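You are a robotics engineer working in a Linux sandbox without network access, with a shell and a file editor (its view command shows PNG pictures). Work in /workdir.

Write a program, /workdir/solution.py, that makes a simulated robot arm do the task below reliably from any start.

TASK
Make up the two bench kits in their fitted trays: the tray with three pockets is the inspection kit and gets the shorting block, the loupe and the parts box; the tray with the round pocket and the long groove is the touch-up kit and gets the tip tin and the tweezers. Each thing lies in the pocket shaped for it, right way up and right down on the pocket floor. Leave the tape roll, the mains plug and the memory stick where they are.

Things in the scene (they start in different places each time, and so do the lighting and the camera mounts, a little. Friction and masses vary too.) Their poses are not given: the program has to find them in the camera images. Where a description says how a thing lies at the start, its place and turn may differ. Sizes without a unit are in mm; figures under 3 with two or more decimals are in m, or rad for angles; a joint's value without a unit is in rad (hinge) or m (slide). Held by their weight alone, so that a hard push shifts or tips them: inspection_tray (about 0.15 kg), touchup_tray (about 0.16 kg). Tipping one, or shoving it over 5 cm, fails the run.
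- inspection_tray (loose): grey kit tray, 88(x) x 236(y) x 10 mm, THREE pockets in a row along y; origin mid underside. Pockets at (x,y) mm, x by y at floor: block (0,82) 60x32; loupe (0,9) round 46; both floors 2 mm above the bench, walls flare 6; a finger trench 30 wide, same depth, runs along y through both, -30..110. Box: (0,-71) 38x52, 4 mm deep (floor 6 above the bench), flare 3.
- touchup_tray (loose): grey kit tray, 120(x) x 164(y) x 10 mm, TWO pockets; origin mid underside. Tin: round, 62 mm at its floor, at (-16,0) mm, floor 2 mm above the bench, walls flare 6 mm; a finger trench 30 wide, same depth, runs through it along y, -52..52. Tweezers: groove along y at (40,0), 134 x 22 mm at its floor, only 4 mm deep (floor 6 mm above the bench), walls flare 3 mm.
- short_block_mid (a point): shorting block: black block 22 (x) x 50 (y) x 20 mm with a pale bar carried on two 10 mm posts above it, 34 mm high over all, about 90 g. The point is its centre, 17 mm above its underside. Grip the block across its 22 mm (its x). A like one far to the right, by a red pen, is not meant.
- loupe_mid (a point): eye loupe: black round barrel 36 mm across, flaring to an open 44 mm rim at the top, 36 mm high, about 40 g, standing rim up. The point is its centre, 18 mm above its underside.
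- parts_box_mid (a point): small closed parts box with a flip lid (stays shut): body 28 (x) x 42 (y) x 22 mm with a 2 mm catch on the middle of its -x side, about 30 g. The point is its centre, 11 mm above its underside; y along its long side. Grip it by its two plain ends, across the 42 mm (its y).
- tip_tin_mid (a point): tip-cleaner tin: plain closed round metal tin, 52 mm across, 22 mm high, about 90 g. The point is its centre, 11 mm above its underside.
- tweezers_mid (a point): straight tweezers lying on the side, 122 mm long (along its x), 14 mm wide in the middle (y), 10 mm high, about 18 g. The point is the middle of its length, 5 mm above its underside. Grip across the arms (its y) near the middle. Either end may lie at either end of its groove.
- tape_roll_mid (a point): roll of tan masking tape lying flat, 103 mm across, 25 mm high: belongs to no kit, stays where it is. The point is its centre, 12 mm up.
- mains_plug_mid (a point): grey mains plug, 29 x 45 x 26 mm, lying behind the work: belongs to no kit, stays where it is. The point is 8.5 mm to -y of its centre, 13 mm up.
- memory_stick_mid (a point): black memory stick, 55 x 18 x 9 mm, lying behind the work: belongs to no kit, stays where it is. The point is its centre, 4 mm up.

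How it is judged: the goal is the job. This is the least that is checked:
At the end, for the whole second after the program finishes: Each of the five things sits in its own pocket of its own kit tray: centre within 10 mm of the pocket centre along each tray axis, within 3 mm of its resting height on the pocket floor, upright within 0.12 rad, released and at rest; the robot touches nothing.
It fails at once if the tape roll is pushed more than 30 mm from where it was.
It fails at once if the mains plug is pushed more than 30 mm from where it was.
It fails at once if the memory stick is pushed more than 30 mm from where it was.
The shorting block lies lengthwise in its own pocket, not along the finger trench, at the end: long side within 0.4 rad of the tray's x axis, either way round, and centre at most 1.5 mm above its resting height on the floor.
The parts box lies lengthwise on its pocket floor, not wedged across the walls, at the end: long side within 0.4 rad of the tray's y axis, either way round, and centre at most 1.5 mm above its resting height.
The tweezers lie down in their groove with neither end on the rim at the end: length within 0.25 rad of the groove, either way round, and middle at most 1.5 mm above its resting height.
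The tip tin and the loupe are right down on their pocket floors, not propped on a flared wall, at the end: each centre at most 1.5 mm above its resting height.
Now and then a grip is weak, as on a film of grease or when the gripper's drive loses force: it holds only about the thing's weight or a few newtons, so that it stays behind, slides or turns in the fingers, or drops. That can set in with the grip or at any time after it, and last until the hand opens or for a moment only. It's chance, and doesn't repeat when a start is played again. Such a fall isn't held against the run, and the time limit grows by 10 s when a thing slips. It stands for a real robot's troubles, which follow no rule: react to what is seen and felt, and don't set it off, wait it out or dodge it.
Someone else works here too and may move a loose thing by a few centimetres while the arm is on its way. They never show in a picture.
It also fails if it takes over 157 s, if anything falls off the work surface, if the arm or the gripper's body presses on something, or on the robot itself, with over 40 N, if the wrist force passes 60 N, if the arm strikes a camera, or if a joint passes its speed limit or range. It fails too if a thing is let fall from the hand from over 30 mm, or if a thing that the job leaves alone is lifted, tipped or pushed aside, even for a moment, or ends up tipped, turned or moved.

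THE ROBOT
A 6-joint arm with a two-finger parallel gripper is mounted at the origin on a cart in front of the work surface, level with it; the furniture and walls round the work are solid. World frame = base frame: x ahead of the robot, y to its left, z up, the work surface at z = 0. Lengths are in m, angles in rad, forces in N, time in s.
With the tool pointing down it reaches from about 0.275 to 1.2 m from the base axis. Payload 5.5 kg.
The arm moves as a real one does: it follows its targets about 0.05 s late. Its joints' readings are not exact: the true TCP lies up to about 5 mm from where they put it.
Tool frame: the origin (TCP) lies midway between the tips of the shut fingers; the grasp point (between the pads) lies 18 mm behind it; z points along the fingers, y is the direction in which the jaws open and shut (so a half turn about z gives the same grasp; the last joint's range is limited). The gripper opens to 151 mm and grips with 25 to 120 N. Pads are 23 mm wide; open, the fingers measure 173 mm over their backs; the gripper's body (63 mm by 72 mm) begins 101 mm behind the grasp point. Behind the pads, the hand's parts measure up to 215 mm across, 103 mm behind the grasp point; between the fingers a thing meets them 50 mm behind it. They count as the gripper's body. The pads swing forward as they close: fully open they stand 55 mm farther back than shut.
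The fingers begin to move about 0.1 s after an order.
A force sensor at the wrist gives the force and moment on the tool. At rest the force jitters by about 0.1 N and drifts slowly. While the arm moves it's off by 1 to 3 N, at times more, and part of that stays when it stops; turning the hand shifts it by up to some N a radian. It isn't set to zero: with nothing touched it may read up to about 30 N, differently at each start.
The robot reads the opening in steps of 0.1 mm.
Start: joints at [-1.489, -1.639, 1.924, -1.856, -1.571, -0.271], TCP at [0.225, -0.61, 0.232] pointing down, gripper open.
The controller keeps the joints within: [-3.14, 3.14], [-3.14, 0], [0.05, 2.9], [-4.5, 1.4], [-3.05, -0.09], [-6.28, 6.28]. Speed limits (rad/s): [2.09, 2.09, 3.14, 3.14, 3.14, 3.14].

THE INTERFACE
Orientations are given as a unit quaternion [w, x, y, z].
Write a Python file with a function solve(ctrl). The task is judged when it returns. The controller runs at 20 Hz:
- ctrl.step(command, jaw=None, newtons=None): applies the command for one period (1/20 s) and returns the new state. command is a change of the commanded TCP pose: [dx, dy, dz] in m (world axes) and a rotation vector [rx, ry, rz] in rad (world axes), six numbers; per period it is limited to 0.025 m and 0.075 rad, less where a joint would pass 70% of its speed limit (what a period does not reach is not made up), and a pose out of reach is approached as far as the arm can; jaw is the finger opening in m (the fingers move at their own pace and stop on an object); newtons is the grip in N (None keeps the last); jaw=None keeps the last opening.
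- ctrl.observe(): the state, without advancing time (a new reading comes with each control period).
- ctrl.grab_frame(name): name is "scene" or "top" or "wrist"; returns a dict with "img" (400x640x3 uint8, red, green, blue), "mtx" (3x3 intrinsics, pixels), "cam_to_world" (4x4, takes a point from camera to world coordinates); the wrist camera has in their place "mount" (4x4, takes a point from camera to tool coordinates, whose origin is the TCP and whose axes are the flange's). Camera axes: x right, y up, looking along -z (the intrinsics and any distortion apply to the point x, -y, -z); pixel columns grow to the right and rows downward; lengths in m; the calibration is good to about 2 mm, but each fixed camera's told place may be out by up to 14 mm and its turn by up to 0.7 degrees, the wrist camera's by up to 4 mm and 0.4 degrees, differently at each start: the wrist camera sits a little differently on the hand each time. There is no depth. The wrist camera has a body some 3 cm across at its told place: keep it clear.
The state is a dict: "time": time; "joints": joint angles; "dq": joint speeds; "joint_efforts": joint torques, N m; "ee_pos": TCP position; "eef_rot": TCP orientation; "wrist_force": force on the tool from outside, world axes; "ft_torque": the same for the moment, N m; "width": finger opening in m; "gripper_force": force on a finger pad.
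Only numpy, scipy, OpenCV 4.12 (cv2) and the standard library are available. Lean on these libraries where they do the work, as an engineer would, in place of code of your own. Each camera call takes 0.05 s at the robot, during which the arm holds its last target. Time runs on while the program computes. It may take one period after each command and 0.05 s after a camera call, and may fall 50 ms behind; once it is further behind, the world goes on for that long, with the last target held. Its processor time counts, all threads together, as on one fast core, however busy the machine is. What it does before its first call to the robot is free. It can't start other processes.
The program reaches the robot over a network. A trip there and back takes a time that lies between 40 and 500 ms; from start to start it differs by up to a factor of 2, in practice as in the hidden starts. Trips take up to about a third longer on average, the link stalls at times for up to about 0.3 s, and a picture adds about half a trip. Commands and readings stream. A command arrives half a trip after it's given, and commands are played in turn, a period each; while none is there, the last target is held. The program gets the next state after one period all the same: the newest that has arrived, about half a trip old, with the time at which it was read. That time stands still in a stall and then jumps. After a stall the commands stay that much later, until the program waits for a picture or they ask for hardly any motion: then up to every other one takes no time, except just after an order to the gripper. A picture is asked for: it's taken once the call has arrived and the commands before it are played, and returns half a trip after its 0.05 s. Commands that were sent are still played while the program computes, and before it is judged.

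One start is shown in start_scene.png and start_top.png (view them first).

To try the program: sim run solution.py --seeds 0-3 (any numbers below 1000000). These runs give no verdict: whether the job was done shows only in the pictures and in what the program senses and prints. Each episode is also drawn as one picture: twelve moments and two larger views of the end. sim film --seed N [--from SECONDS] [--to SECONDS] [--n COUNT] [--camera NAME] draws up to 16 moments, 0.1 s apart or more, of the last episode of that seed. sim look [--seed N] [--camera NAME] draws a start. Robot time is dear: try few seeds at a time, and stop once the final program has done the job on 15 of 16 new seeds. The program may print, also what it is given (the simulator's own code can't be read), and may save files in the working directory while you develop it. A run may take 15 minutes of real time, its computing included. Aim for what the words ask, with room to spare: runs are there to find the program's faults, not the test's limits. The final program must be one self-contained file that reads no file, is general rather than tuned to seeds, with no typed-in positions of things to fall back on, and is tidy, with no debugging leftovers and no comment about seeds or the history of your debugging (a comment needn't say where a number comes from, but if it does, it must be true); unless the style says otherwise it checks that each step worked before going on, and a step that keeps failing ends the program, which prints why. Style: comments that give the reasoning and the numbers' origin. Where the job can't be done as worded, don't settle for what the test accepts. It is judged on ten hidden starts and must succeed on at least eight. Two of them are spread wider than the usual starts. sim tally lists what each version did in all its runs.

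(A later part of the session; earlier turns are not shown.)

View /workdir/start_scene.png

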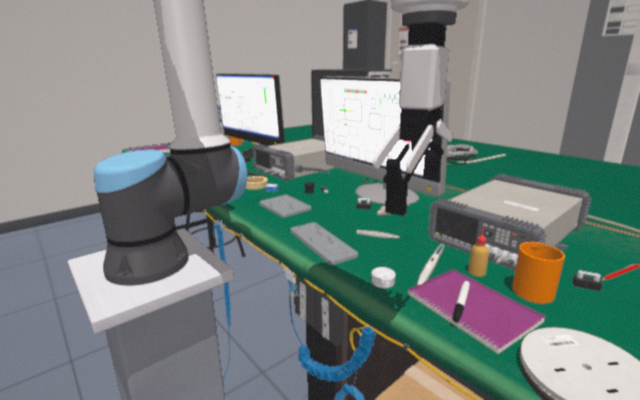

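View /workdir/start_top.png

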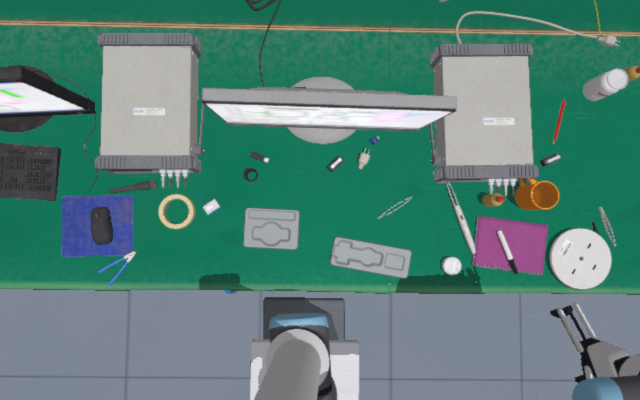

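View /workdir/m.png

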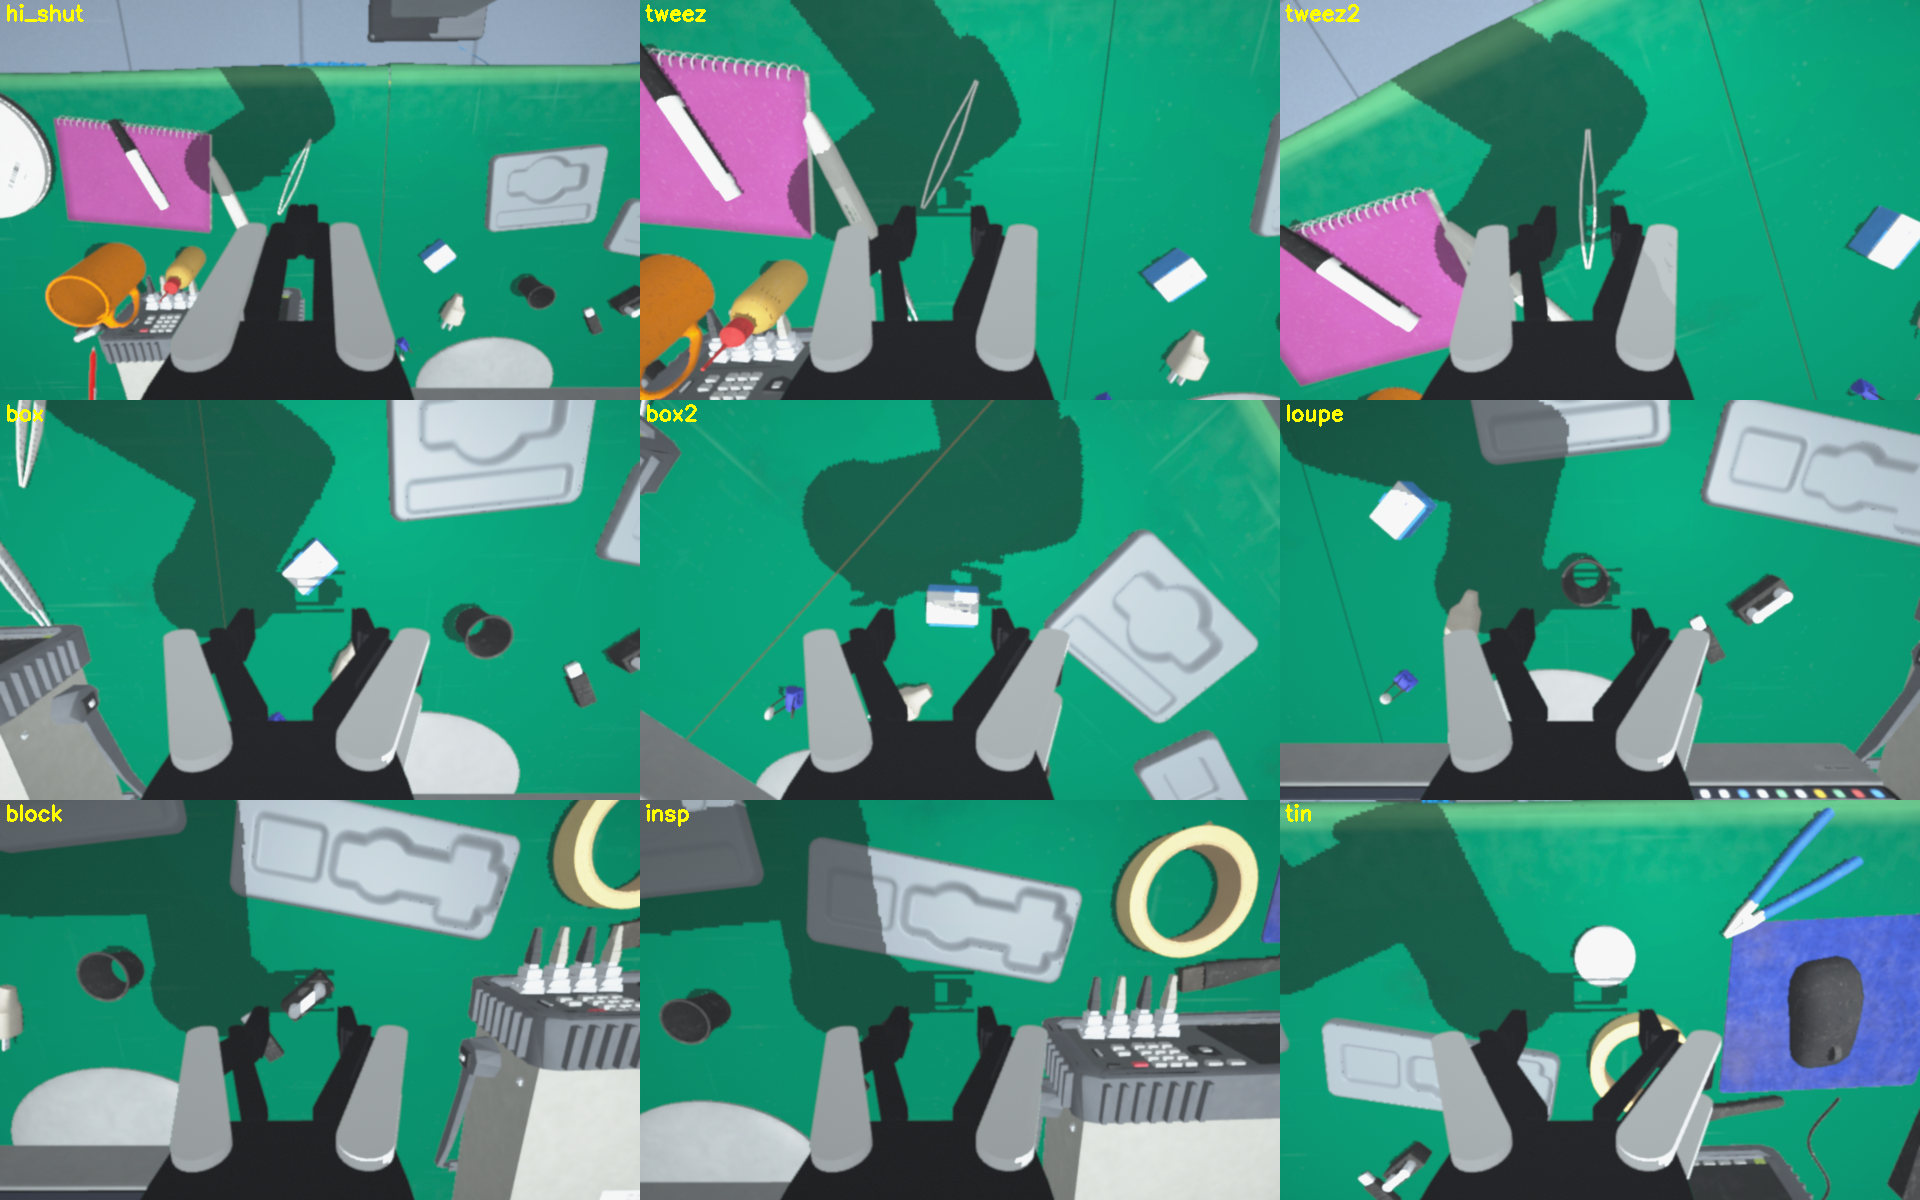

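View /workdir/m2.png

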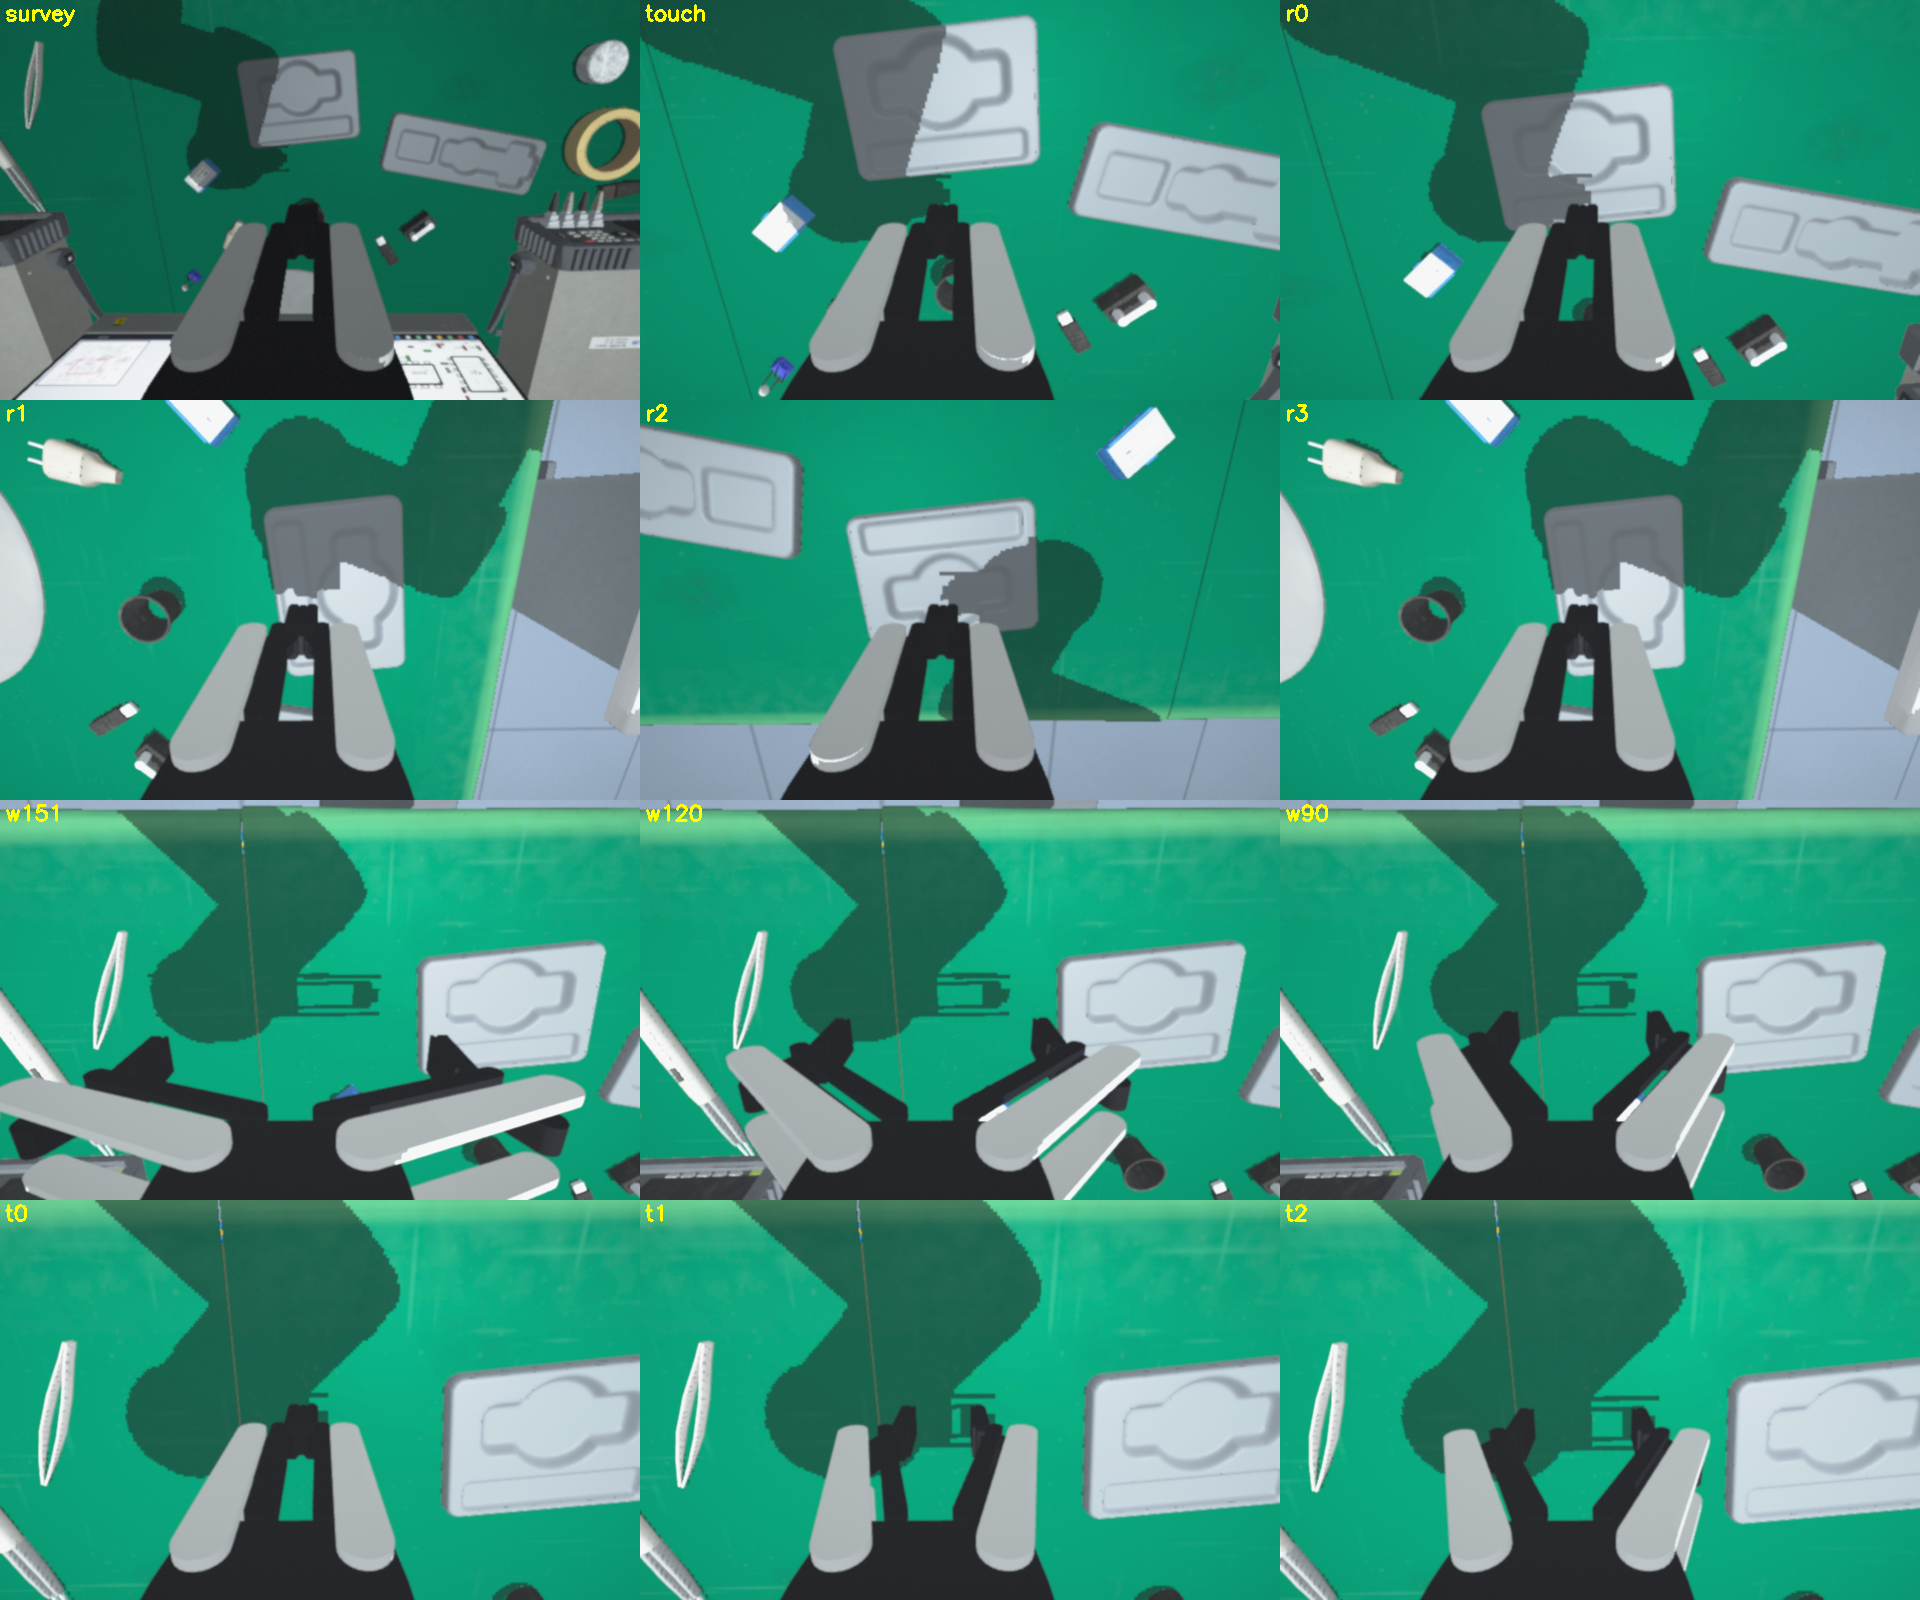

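```bash
cd /workdir; python3 -c "
import pickle,cv2,numpy as np
D={t:f['img'] for t,f,s in pickle.load(open('d/p1.pkl','rb'))}
L=[('tweez',310,145,75),('tweez2',308,200,75),('t0',55,210,75),('box',310,165,40),('box2',312,205,40),('loupe',120,112,40),('tweez2',600,238,40),('loupe',305,180,40),('box',482,232,40),('block',110,172,40),('block',308,195,40),('loupe',482,198,40),('touch',487,300,40),('tin',325,157,40),('survey',600,62,40),('hi_shut',302,220,30),('w151',160,255,30),('w151',440,255,30),('insp',400,130,60),('box',440,80,60)]
ims=[cv2.resize(cv2.getRectSubPix(D[t],(2*r,2*r),(u-.5,v-.5)),(380,380),interpolation=cv2.INTER_CUBIC)[...,::-1] for t,u,v,r in L]
cv2.imwrite('m.png',np.vstack([np.hstack(ims[i:i+5]) for i in (0,5,10,15)]))
print(D['tin'][120:132,325]); print(D['insp'][55:72,300]); print(D['hi_shut'][200:212,296]);print(D['insp'][40:55,200])
"
```

View /workdir/m.png

```text
[[ 10 175 131]
 [ 10 174 130]
 [ 10 174 130]
 [ 10 174 131]
 [ 44 172 133]
 [104 172 150]
 [167 190 188]
 [214 222 225]
 [233 238 240]
 [243 245 246]
 [246 247 247]
 [247 247 247]]
[[ 11 154 118]
 [ 10 153 116]
 [ 10 153 117]
 [ 10 153 117]
 [ 29 151 118]
 [ 68 145 122]
 [101 135 130]
 [120 134 140]
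 [143 154 162]
 [172 186 194]
 [187 202 212]
 [193 209 217]
 [195 210 217]
 [194 211 218]
 [194 210 217]
 [193 210 217]
 [194 211 217]]
[[ 20 153 117]
 [ 10 152 115]
 [ 10 147 111]
 [ 17 125  96]
 [ 33  82  67]
 [ 35  45  44]
 [ 35  37  39]
 [ 32  33  36]
 [ 35  35  39]
 [ 34  34  38]
 [ 34  35  39]
 [ 35  36  39]]
[[ 56  89  80]
 [ 79  96  96]
 [ 91 100 103]
 [ 96 103 108]
 [ 98 105 110]
 [101 108 113]
 [100 108 113]
 [100 108 113]
 [ 99 106 112]
 [100 107 112]
 [100 107 113]
 [100 107 113]
 [ 99 106 112]
 [100 107 112]
 [100 107 112]]
```

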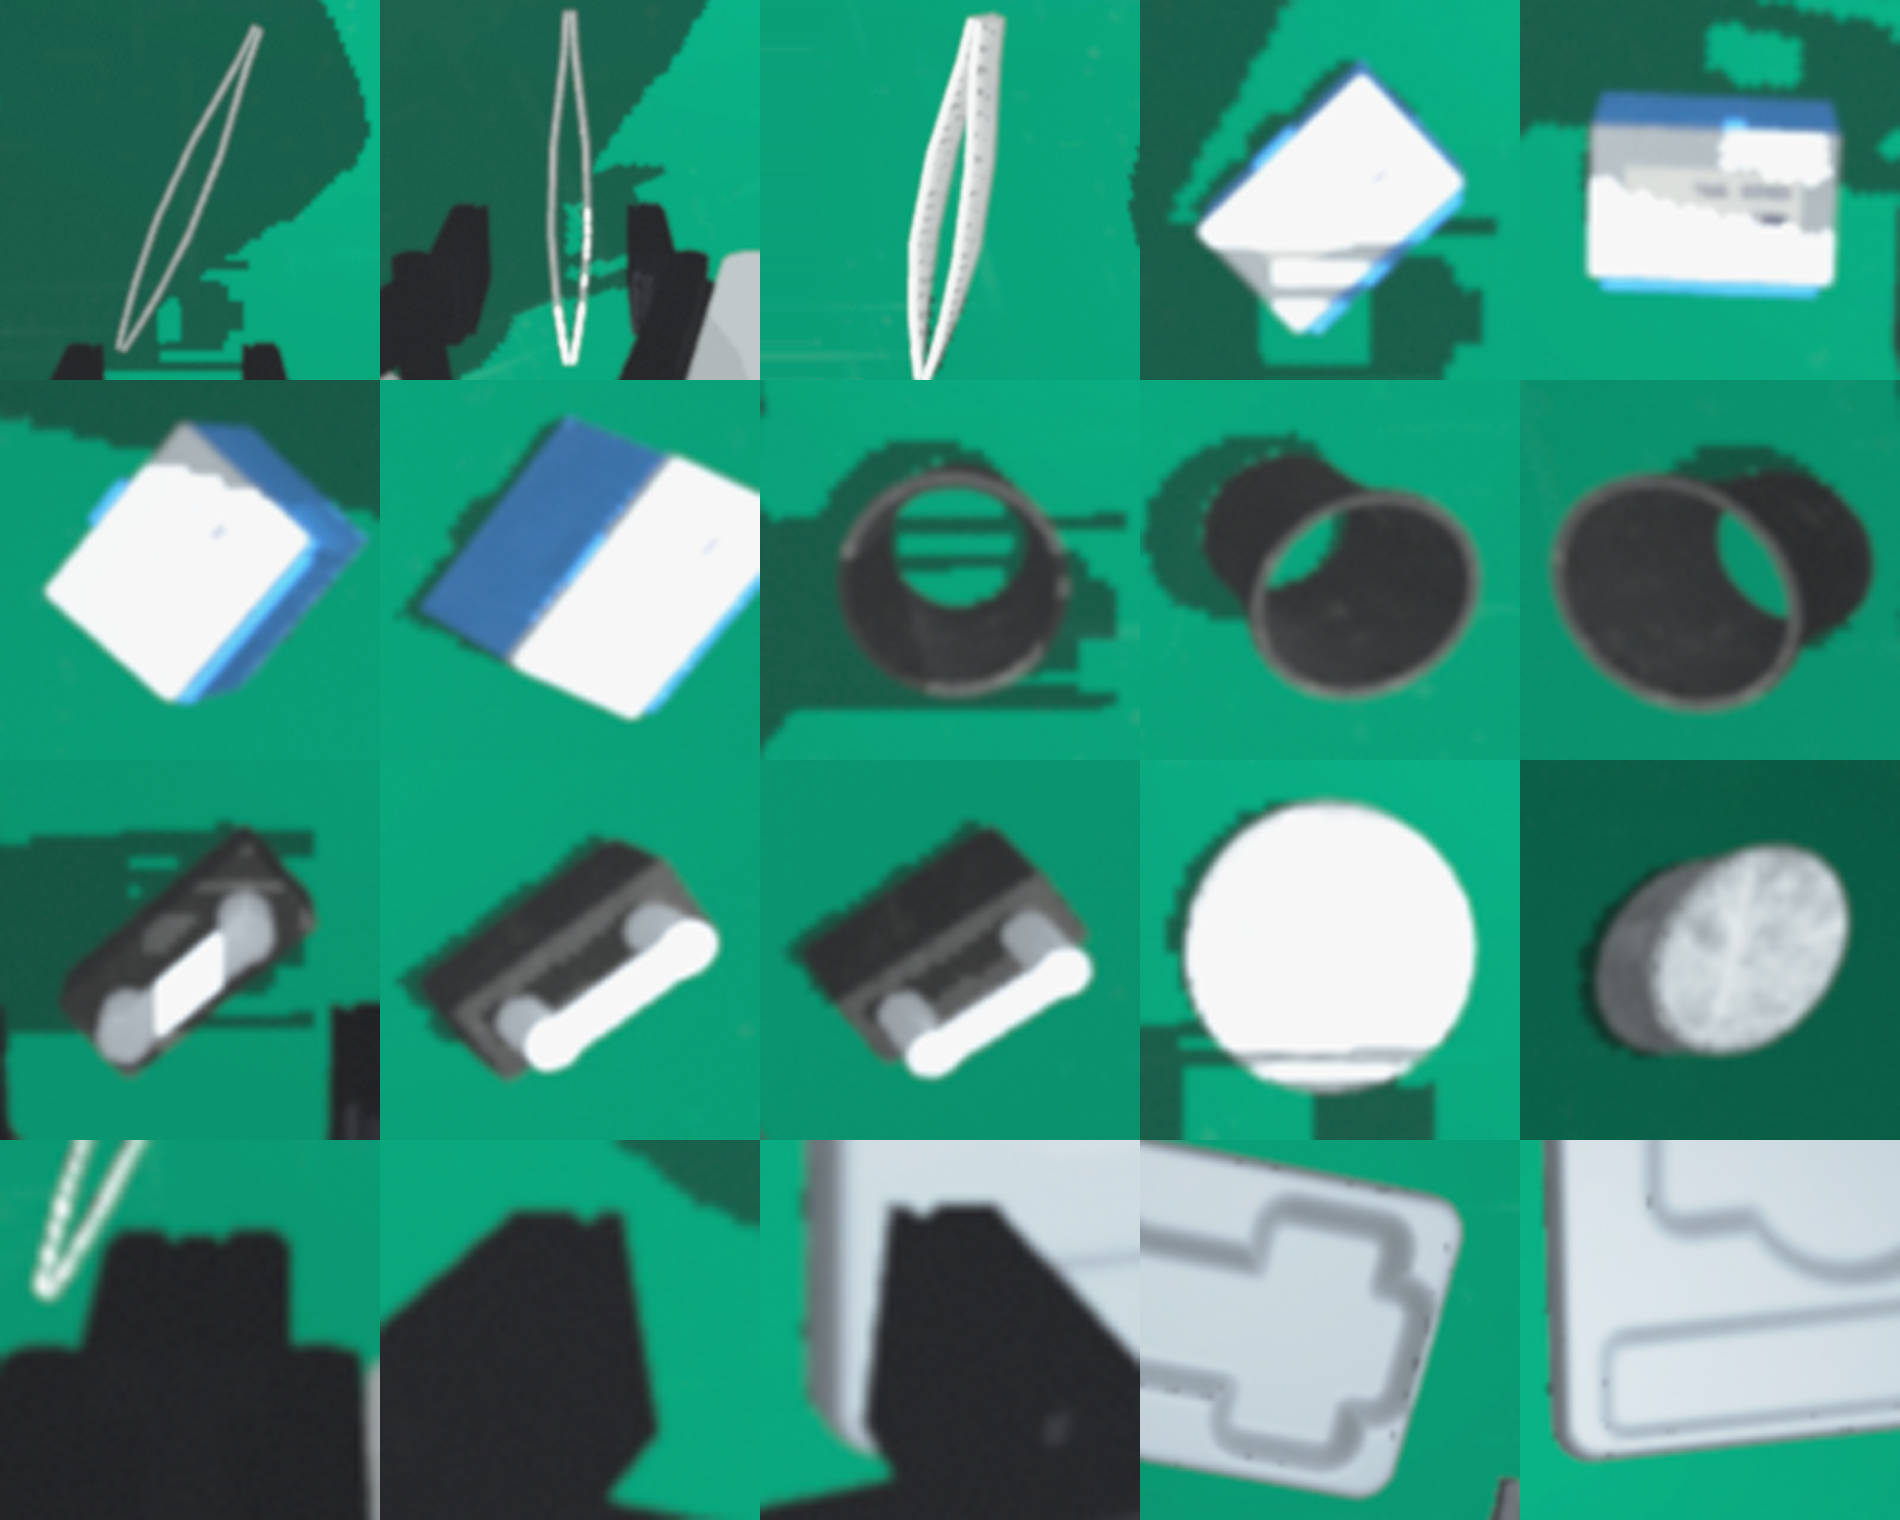

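```bash
cd /workdir; cat > ba.py <<'E'
import pickle,cv2,numpy as np
from scipy.spatial.transform import Rotation as Rot
from scipy.optimize import least_squares
np.set_printoptions(precision=2,suppress=True,linewidth=160)
D={t:(f,s) for t,f,s in pickle.load(open('d/p1.pkl','rb'))}
def tool(s):
    T=np.eye(4);T[:3,:3]=Rot.from_quat(s['eef_rot'],scalar_first=True).as_matrix();T[:3,3]=s['ee_pos'];return T
def proj(P,K,T):
    q=(P-T[:3,3])@T[:3,:3]; return np.stack([K[0,0]*q[...,0]/-q[...,2]+K[0,2],K[1,1]*q[...,1]/q[...,2]+K[1,2]],-1)
def rr(a,b,r,z):
    t=np.linspace(0,np.pi/2,5);P=[]
    for k,(sx,sy) in enumerate([(1,1),(-1,1),(-1,-1),(1,-1)]):
        P+=[(sx*(a/2-r)+r*np.cos(u+k*np.pi/2),sy*(b/2-r)+r*np.sin(u+k*np.pi/2),z) for u in t]
    return np.array(P)/1000
def place(V,p,z=0):
    c,s=np.cos(p[2]),np.sin(p[2]);return V@np.array([[c,s,0],[-s,c,0],[0,0,1]])+[p[0],p[1],z]
def green(img):
    f=img.astype('f');return np.clip(((f[...,1]-f[...,0])/(f[...,1]+8)-.15)/.4,0,1)*(f[...,1]>f[...,2])
def edges(V,p,K,T,img,rng):
    uv=proj(place(V,p,-.003),K,T);h=cv2.convexHull(uv.astype('f'),returnPoints=False)[:,0]
    P=[];N=[]
    for a,b in zip(h,np.roll(h,-1)):
        d=uv[b]-uv[a];L=np.hypot(*d)
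        if L<20: continue
        t=(np.arange(int(L/3))+.5)/int(L/3);P+=list(V[a]+t[:,None]*(V[b]-V[a]));N+=[np.array([d[1],-d[0]])/L]*len(t)
    P=np.array(P);N=np.array(N);q=proj(place(P,p,-.003),K,T)
    s=np.arange(-rng-3,rng+3.01,.5);m=(q[:,None]+s[None,:,None]*N[:,None]).astype('f')
    pr=cv2.remap(img.astype('f'),m,None,cv2.INTER_LINEAR);g=green(pr)
    st=g[:,8:]-g[:,:-8];st=st[:,2:-2];k=st.argmax(1)+6;ok=st.max(1)>.8
    ok&=(q[:,0]>8)&(q[:,0]<632)&(q[:,1]>8)&((q[:,1]<195)|(abs(q[:,0]-300)>150)&(q[:,1]<390))
    lin=(pr/255)**2.2;i=np.arange(len(P))[:,None];w=lin[i,k[:,None]+np.arange(-6,7)]
    c=w[...,1]-w[...,0]*1.0-(w[...,2]-w[...,0])*0.6  # ~0 for any grey
    a=(c-c[:,:1])/(c[:,-1:]-c[:,:1]+1e-6); off=s[k]+3-(a[:,1:-1].sum(1)+.5)*.5
    ok&=abs(off-s[k])<2
    return P[ok],N[ok],(q+off[:,None]*N)[ok]
TR=[np.vstack([rr(120,164,8,0),rr(120,164,8,10)]),np.vstack([rr(88,236,8,0),rr(88,236,8,10)])]
poses=[np.array([.475,-.01,.07]),np.array([.56,.23,-.21])]
tags=[t for t in D if t not in('top','open','w151','w120','w90')]
K=D['open'][0]['mtx'];M=D['open'][0]['mount']
x=np.r_[poses[0],poses[1],np.zeros(6),-.003,0,0,0,0,0]
def cam(x,t):
    d=np.eye(4);d[:3,:3]=Rot.from_rotvec(x[9:12]).as_matrix();M2=M@d;M2[:3,3]+=x[6:9];return tool(D[t][1])@M2
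for it,rng in enumerate([16,10,5,3,3]):
    O=[(t,j,*edges(TR[j],x[3*j:3*j+3],K,cam(x,t),D[t][0]['img'],rng)) for t in tags for j in (0,1)]
    O=[o for o in O if len(o[2])>15]
    def res(x,split=False):
        r=[]
        for t,j,P,N,q in O:
            W=place(P,x[3*j:3*j+3],x[12]); W[:,2]+=x[15]*(W[:,0]-.45)+x[16]*(W[:,1]+.2)
            u=proj(W,K,cam(x,t)); u=K[:2,2]+(u-K[:2,2])*(1+x[14]*(it>2)+x[17]*(it>2)*(((u-K[:2,2])/K[0,0])**2).sum(1,keepdims=True))
            r.append(((u-q)*N).sum(1)+x[13])
        return r if split else np.r_[np.concatenate(r),x[8]*1e5,x[14:]*1]
    R=least_squares(res,x,loss='soft_l1',f_scale=.3,x_scale='jac');x=R.x
    print(x[:6]*1000,'mount',x[6:9]*1000,np.degrees(x[9:12]),'z',x[12]*1000,'bias',x[13],'f,tilt,k1',x[14:]*1000,np.median(abs(R.fun)))
for o,r in zip(O,res(x,True)): print(o[0],o[1],len(r),np.round([np.median(r),np.median(abs(r))],2))
pickle.dump(np.linalg.inv(tool(D['r0'][1]))@cam(x,'r0'),open('d/M0.pkl','wb'))
E
python3 ba.py
```

```text
[ 469.29  -11.23   93.3   549.33  229.13 -192.11] mount [-0.23 -0.66 -0.  ] [ 0.29 -0.15 -0.65] z -4.500522055685616 bias -1.0035707482994742 f,tilt,k1 [ 0.   -7.06 -1.22  0.  ] 0.3424136601526504
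[ 469.35  -11.38   93.46  549.33  228.8  -192.  ] mount [-0.36 -0.72 -0.  ] [ 0.32 -0.15 -0.65] z -4.605559238688109 bias -1.0570663139304184 f,tilt,k1 [-0.   -7.34 -0.96  0.  ] 0.3332465832546443
[ 469.35  -11.38   93.46  549.32  228.8  -192.04] mount [-0.37 -0.73 -0.  ] [ 0.32 -0.15 -0.65] z -4.612118280442434 bias -1.057057565335789 f,tilt,k1 [ 0.   -7.31 -0.96  0.  ] 0.33323340725966455
[ 469.36  -11.37   93.55  549.33  228.87 -192.22] mount [ 0.16 -0.9  -0.  ] [ 0.28 -0.18 -0.66] z -5.438020446102088 bias -1.0173661627891624 f,tilt,k1 [ 2.51 -5.73 -2.04  2.57] 0.3254317630742556
[ 469.36  -11.37   93.55  549.33  228.87 -192.19] mount [ 0.2 -0.9 -0. ] [ 0.27 -0.18 -0.66] z -5.431690565095869 bias -1.015233994067147 f,tilt,k1 [ 2.6  -5.53 -2.18  2.55] 0.3297670104271261
hi_shut 0 110 [-0.28  0.64]
hi_shut 1 22 [-0.33  0.33]
tweez 0 39 [1.39 1.39]
box 0 123 [-0.01  0.13]
box 1 37 [1.27 1.27]
box2 0 146 [0.39 0.54]
box2 1 47 [0.58 0.7 ]
loupe 0 81 [0.04 0.16]
loupe 1 134 [-0.53  0.56]
block 0 62 [0.1  0.16]
block 1 181 [-0.02  0.3 ]
insp 0 60 [-0.29  0.62]
insp 1 224 [0.17 0.49]
tin 1 84 [0.09 0.16]
survey 0 120 [-0.17  0.17]
survey 1 127 [-0.48  0.6 ]
touch 0 205 [0.54 0.54]
touch 1 138 [-0.17  0.25]
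r0 0 119 [0.13 0.73]
r0 1 124 [-0.26  0.3 ]
r1 0 91 [-0.04  0.58]
r2 0 108 [-0.03  0.18]
r2 1 123 [-0.12  0.23]
r3 0 91 [-0.04  0.53]
t0 0 122 [0.02 0.07]
t1 0 121 [0.04 0.07]
t2 0 118 [0.06 0.08]
```

```bash
cd /workdir; cat >> ba.py <<'E'
ims=[]
for t in ['touch','insp','box2','r0','survey','tweez']:
    im=cv2.resize(D[t][0]['img'][...,::-1],None,fx=1.5,fy=1.5)
    for o,r in zip(O,res(x,True)):
        if o[0]==t:
            for P,n,q,e in zip(o[2],o[3],o[4],r):
                a=q*1.5;b=a-n*(e-x[13])*20;cv2.line(im,tuple(a.astype(int)),tuple(b.astype(int)),(0,0,255) if P[2]>.005 else (255,0,0))
    ims.append(im)
cv2.imwrite('m.png',np.vstack([np.hstack(ims[i:i+2]) for i in (0,2,4)]))
E
python3 ba.py >/dev/null
```

View /workdir/m.png

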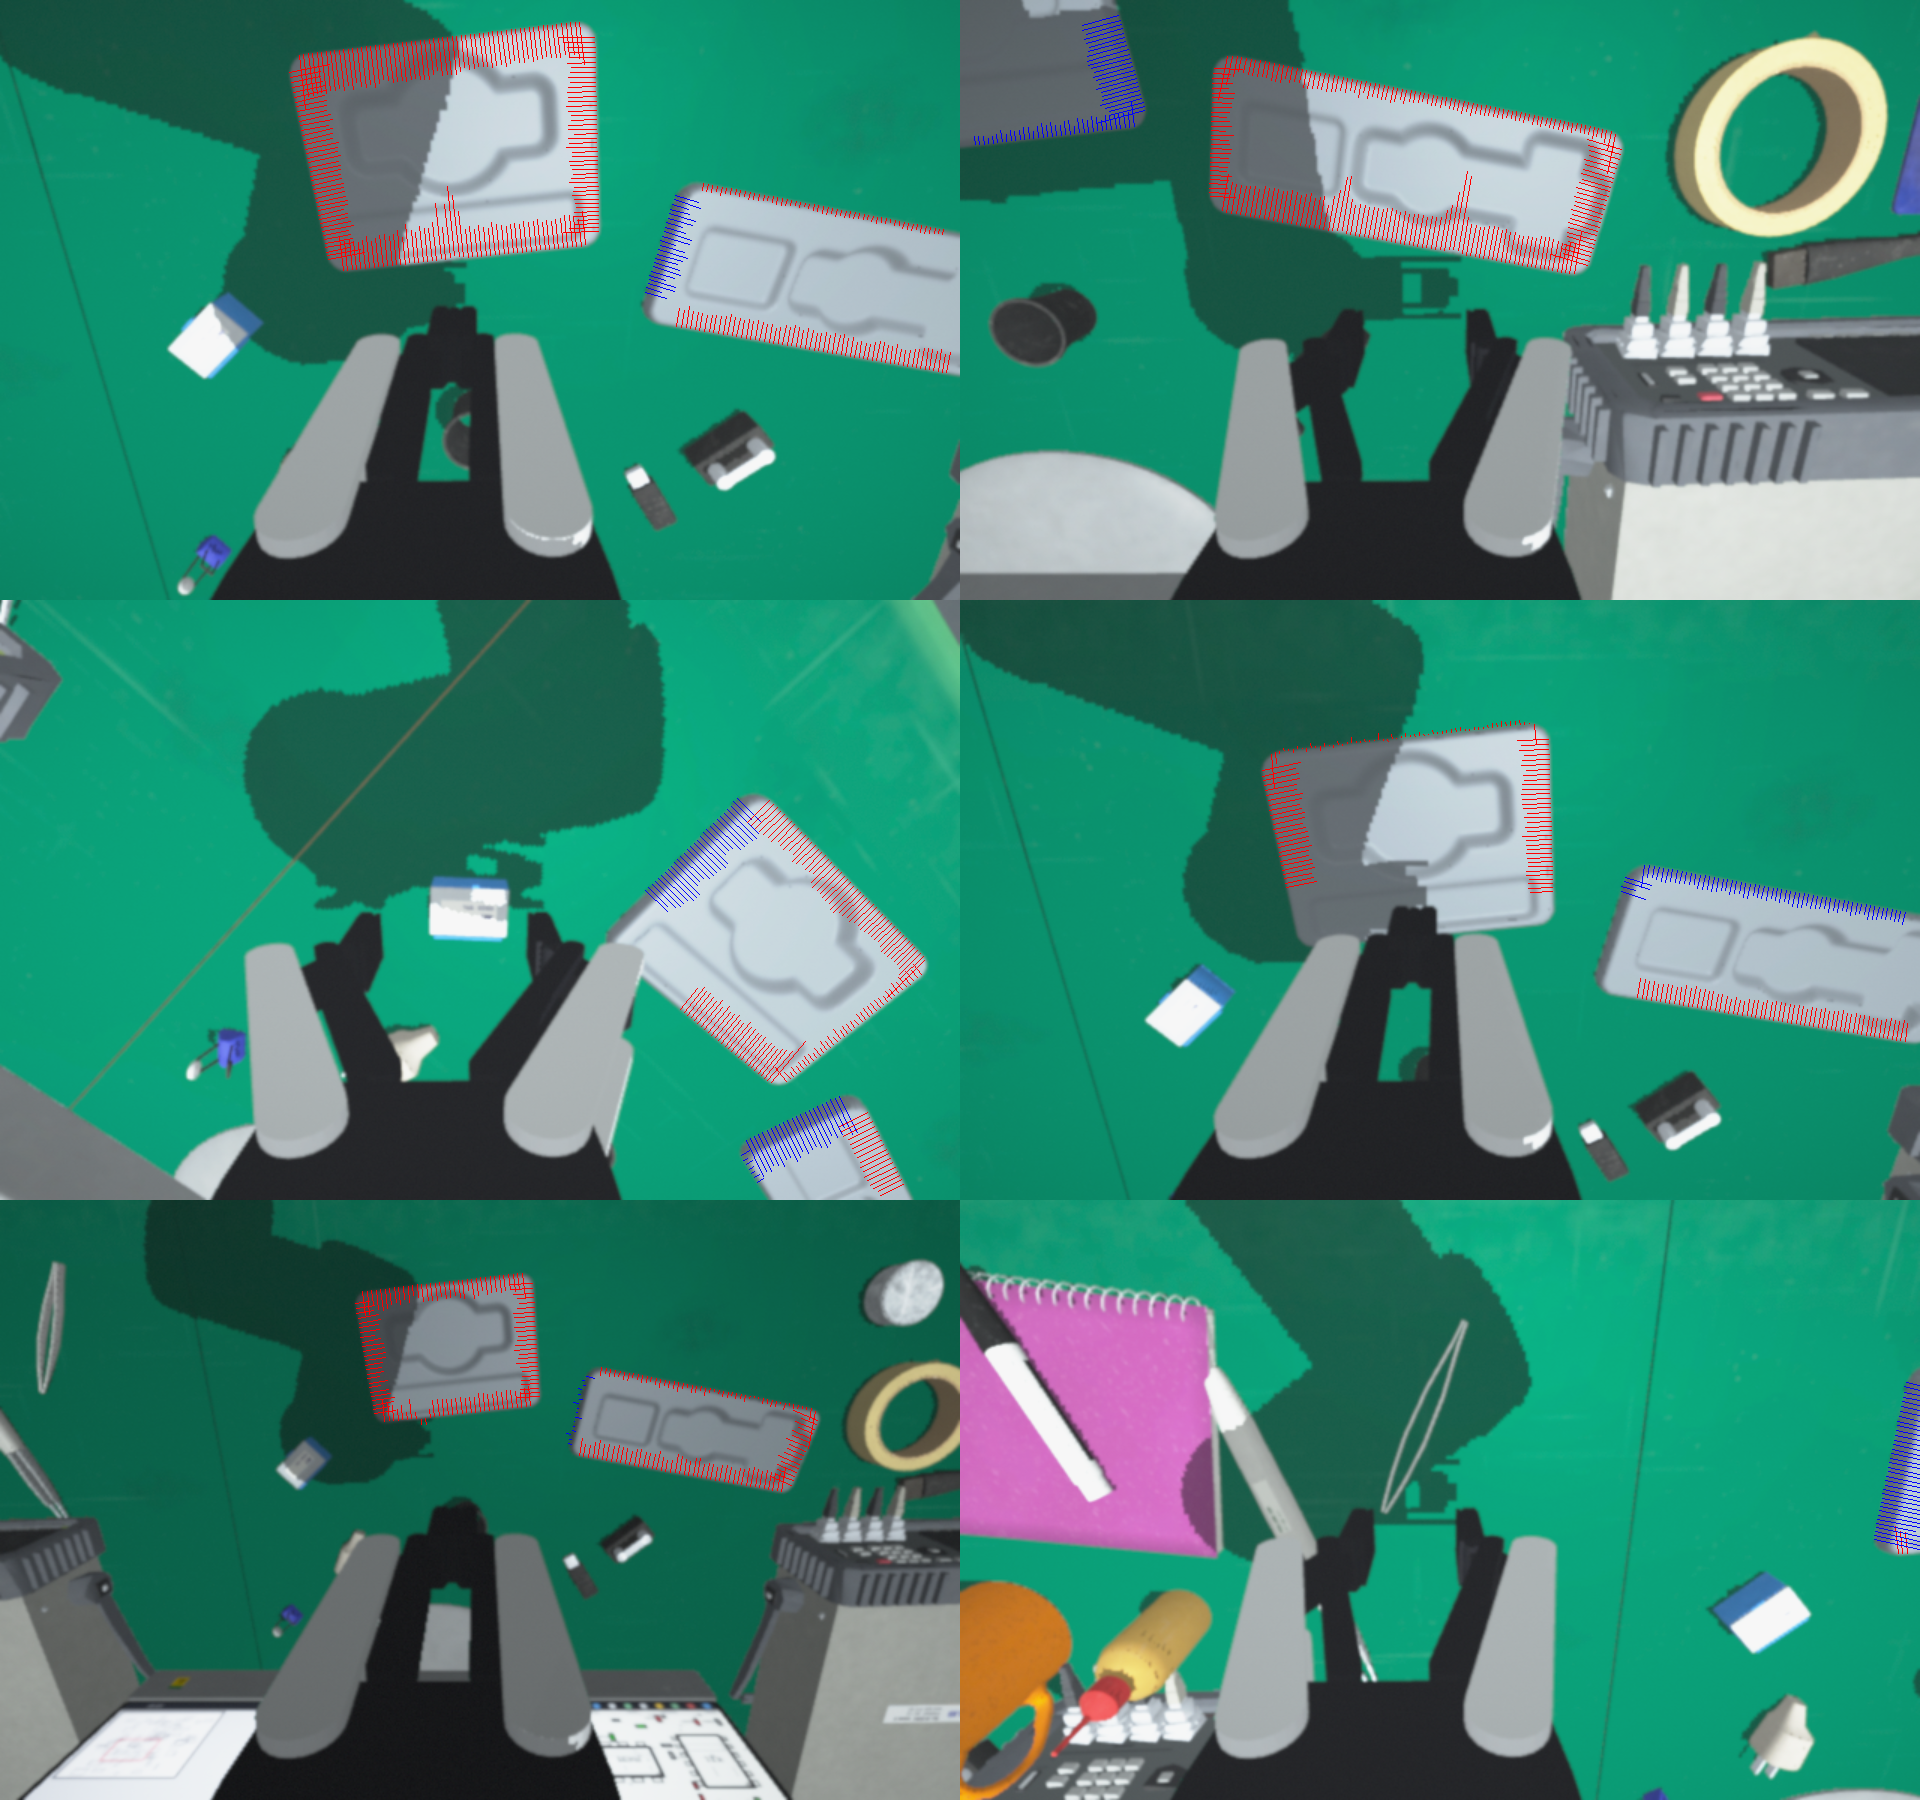

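```bash
cd /workdir; python3 - <<'E'
s=open('ba.py').read()
s=s[:s.index("x=np.r_[poses")]+'''
def cam(x,t):
    d=np.eye(4);d[:3,:3]=Rot.from_rotvec(x[9:12]).as_matrix();M2=M@d;M2[:3,3]+=x[6:9];return tool(D[t][1])@M2
DIM=[(.06,.082),(.044,.118)]
for free in ([],[15,16],[13,15,16],[14,15,16,17],[13,14,15,16,17,20,21]):
  x=np.r_[poses[0],poses[1],np.zeros(6),-.003,np.zeros(9)]
  fr=[0,1,2,3,4,5,6,7,9,10,11,12,18,19]+free
  for it,rng in enumerate([16,8,3,3]):
    O=[(t,j,*edges(TR[j],x[3*j:3*j+3],K,cam(x,t),D[t][0]['img'],rng)) for t in tags for j in (0,1)]
    O=[o for o in O if len(o[2])>15]
    def res(y,split=False):
        x[fr]=y;r=[]
        for t,j,P,N,q in O:
            ins=np.where(P[:,2]>.005,x[18],x[19])[:,None];P=P.copy();P[:,:2]*=1-ins/np.array(DIM[j])
            W=place(P,x[3*j:3*j+3],x[12]); W[:,2]+=x[15]*(W[:,0]-.45)+x[16]*(W[:,1]+.2)
            u=proj(W,K,cam(x,t)); u=K[:2,2]+x[20:22]+(u-K[:2,2])*(1+x[14]+x[17]*(((u-K[:2,2])/K[0,0])**2).sum(1,keepdims=True))
            r.append(((u-q)*N).sum(1)+x[13])
        return r if split else np.concatenate(r)
    R=least_squares(res,x[fr],loss='soft_l1',f_scale=.3,x_scale='jac');x[fr]=R.x
  print(x[:6]*1000,'mount',x[6:9]*1000,np.degrees(x[9:12]),'z %.2f'%(x[12]*1000),'bias %.2f'%x[13],'f,tilt,k1',x[14:18]*1000,'ins',x[18:20]*1000,x[20:],np.median(abs(R.fun)))
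for o,r in zip(O,res(R.x,True)): print(o[0],o[1],len(r),np.round([np.median(r),np.median(abs(r))],2))
'''
open('ba2.py','w').write(s)
E
python3 ba2.py
```

```text
[ 469.34  -11.42   93.48  549.24  228.64 -191.48] mount [ 0.25 -0.98  0.  ] [ 0.19 -0.17 -0.67] z -4.76 bias 0.00 f,tilt,k1 [0. 0. 0. 0.] ins [1.19 0.76] [0. 0.] 0.289003974792543
[ 469.28  -11.37   93.64  549.29  228.77 -191.43] mount [ 0.05 -0.87  0.  ] [ 0.23 -0.17 -0.66] z -4.06 bias 0.00 f,tilt,k1 [ 0.   -8.15 -0.67  0.  ] ins [1.21 0.65] [0. 0.] 0.24649947313756404
[ 469.28  -11.38   93.74  549.29  228.78 -191.48] mount [ 0.05 -0.89  0.  ] [ 0.23 -0.18 -0.65] z -4.06 bias -0.21 f,tilt,k1 [ 0.   -8.14 -0.64  0.  ] ins [1.02 0.47] [0. 0.] 0.2556426567368758
[ 469.31  -11.38   93.77  549.33  228.82 -191.55] mount [ 0.19 -0.94  0.  ] [ 0.22 -0.18 -0.66] z -4.28 bias 0.00 f,tilt,k1 [-0.28 -7.86 -1.28  2.5 ] ins [1.17 0.65] [0. 0.] 0.25355927787199234
[ 469.31  -11.37   93.92  549.34  228.82 -191.45] mount [ 0.33 -1.35  0.  ] [ 0.32 -0.16 -0.65] z -4.68 bias -0.28 f,tilt,k1 [ 0.91 -6.88 -1.24  2.29] ins [0.86 0.47] [-0.65 -0.66] 0.24658895548320137
hi_shut 0 110 [0.05 0.18]
hi_shut 1 22 [0.2  0.21]
tweez 0 38 [1.41 1.41]
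box 0 123 [-0.22  0.25]
box 1 37 [1.33 1.33]
box2 0 147 [0.29 0.33]
box2 1 47 [0.59 0.59]
loupe 0 81 [0.   0.12]
loupe 1 134 [-0.36  0.37]
block 0 62 [0.09 0.16]
block 1 182 [-0.21  0.28]
insp 0 62 [-0.3   0.59]
insp 1 221 [-0.09  0.46]
tin 1 83 [0.23 0.23]
survey 0 120 [-0.05  0.16]
survey 1 127 [-0.25  0.26]
touch 0 203 [0.26 0.26]
touch 1 138 [-0.21  0.28]
r0 0 119 [0.04 0.48]
r0 1 124 [-0.11  0.13]
r1 0 91 [-0.15  0.38]
r2 0 108 [0.06 0.07]
r2 1 125 [-0.31  0.38]
r3 0 91 [-0.14  0.3 ]
t0 0 121 [0.06 0.09]
t1 0 121 [0.04 0.05]
t2 0 117 [0.05 0.06]
```

```bash
cd /workdir; cat > fing.py <<'E'
exec(open('ba.py').read().split('TR=[')[0])
K=D['open'][0]['mtx'];M=D['open'][0]['mount']
def mk(M,t,r):
    d=np.eye(4);d[:3,:3]=Rot.from_rotvec(r).as_matrix();M2=M@d;M2[:3,3]+=t;return M2
Mba=mk(M,np.array([.05,-.87,-1.06])/1000,np.radians([.23,-.17,0]))
def back(w): return .08-np.sqrt(.08**2-(w/2)**2)
for t in ['w151','w120','w90','tin','box','box2','insp','t1','t2','tweez2']:
    f,s=D[t];w=s['width'];out=[]
    for sg in(-1,1):
      for kind in (0,1):
        if kind==0: P=np.array([[.0115,sg*(w/2+a),-back(w)] for a in np.linspace(.006,.009,5)]);dn=np.array([1,0,0])
        else: P=np.array([[a,sg*w/2,-back(w)] for a in np.linspace(-.006,.006,7)]);dn=np.array([0,-sg,0])
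        ss=np.arange(-.004,.00401,.0002)
        m=proj(P[:,None]+ss[None,:,None]*dn,K,Mba).astype('f')
        pr=cv2.remap((f['img'][...,1]/255.).astype('f')**2.2,m,None,cv2.INTER_LINEAR)
        a=(pr-pr[:,:1])/(pr[:,-1:]-pr[:,:1]);off=.004-(a[:,1:-1].sum(1)+.5)*.0002
        out.append(np.median(off)*1000)
    print(t,round(w,4),np.array(out))
E
python3 fing.py
```

```text
w151 0.1508 [ -2.3   -1.42  -1.68 -11.98]
w120 0.12 [-1.44 -0.66 -0.86 -0.83]
w90 0.0899 [-1.22 -0.37 -0.73 -0.56]
tin 0.08 [-1.11 -0.32 -0.75 -0.87]
box 0.0699 [-1.   -0.26 -0.86 -0.5 ]
box2 0.0699 [-7.24 -0.23 -1.19 -0.47]
insp 0.0499 [-0.86  0.43 -0.7  -0.41]
t1 0.04 [-0.92 -0.07 -1.36 -0.27]
t2 0.0701 [-0.89 -0.24 -0.18 -0.39]
tweez2 0.04 [-1.02 -0.06 -0.66 -0.33]
```

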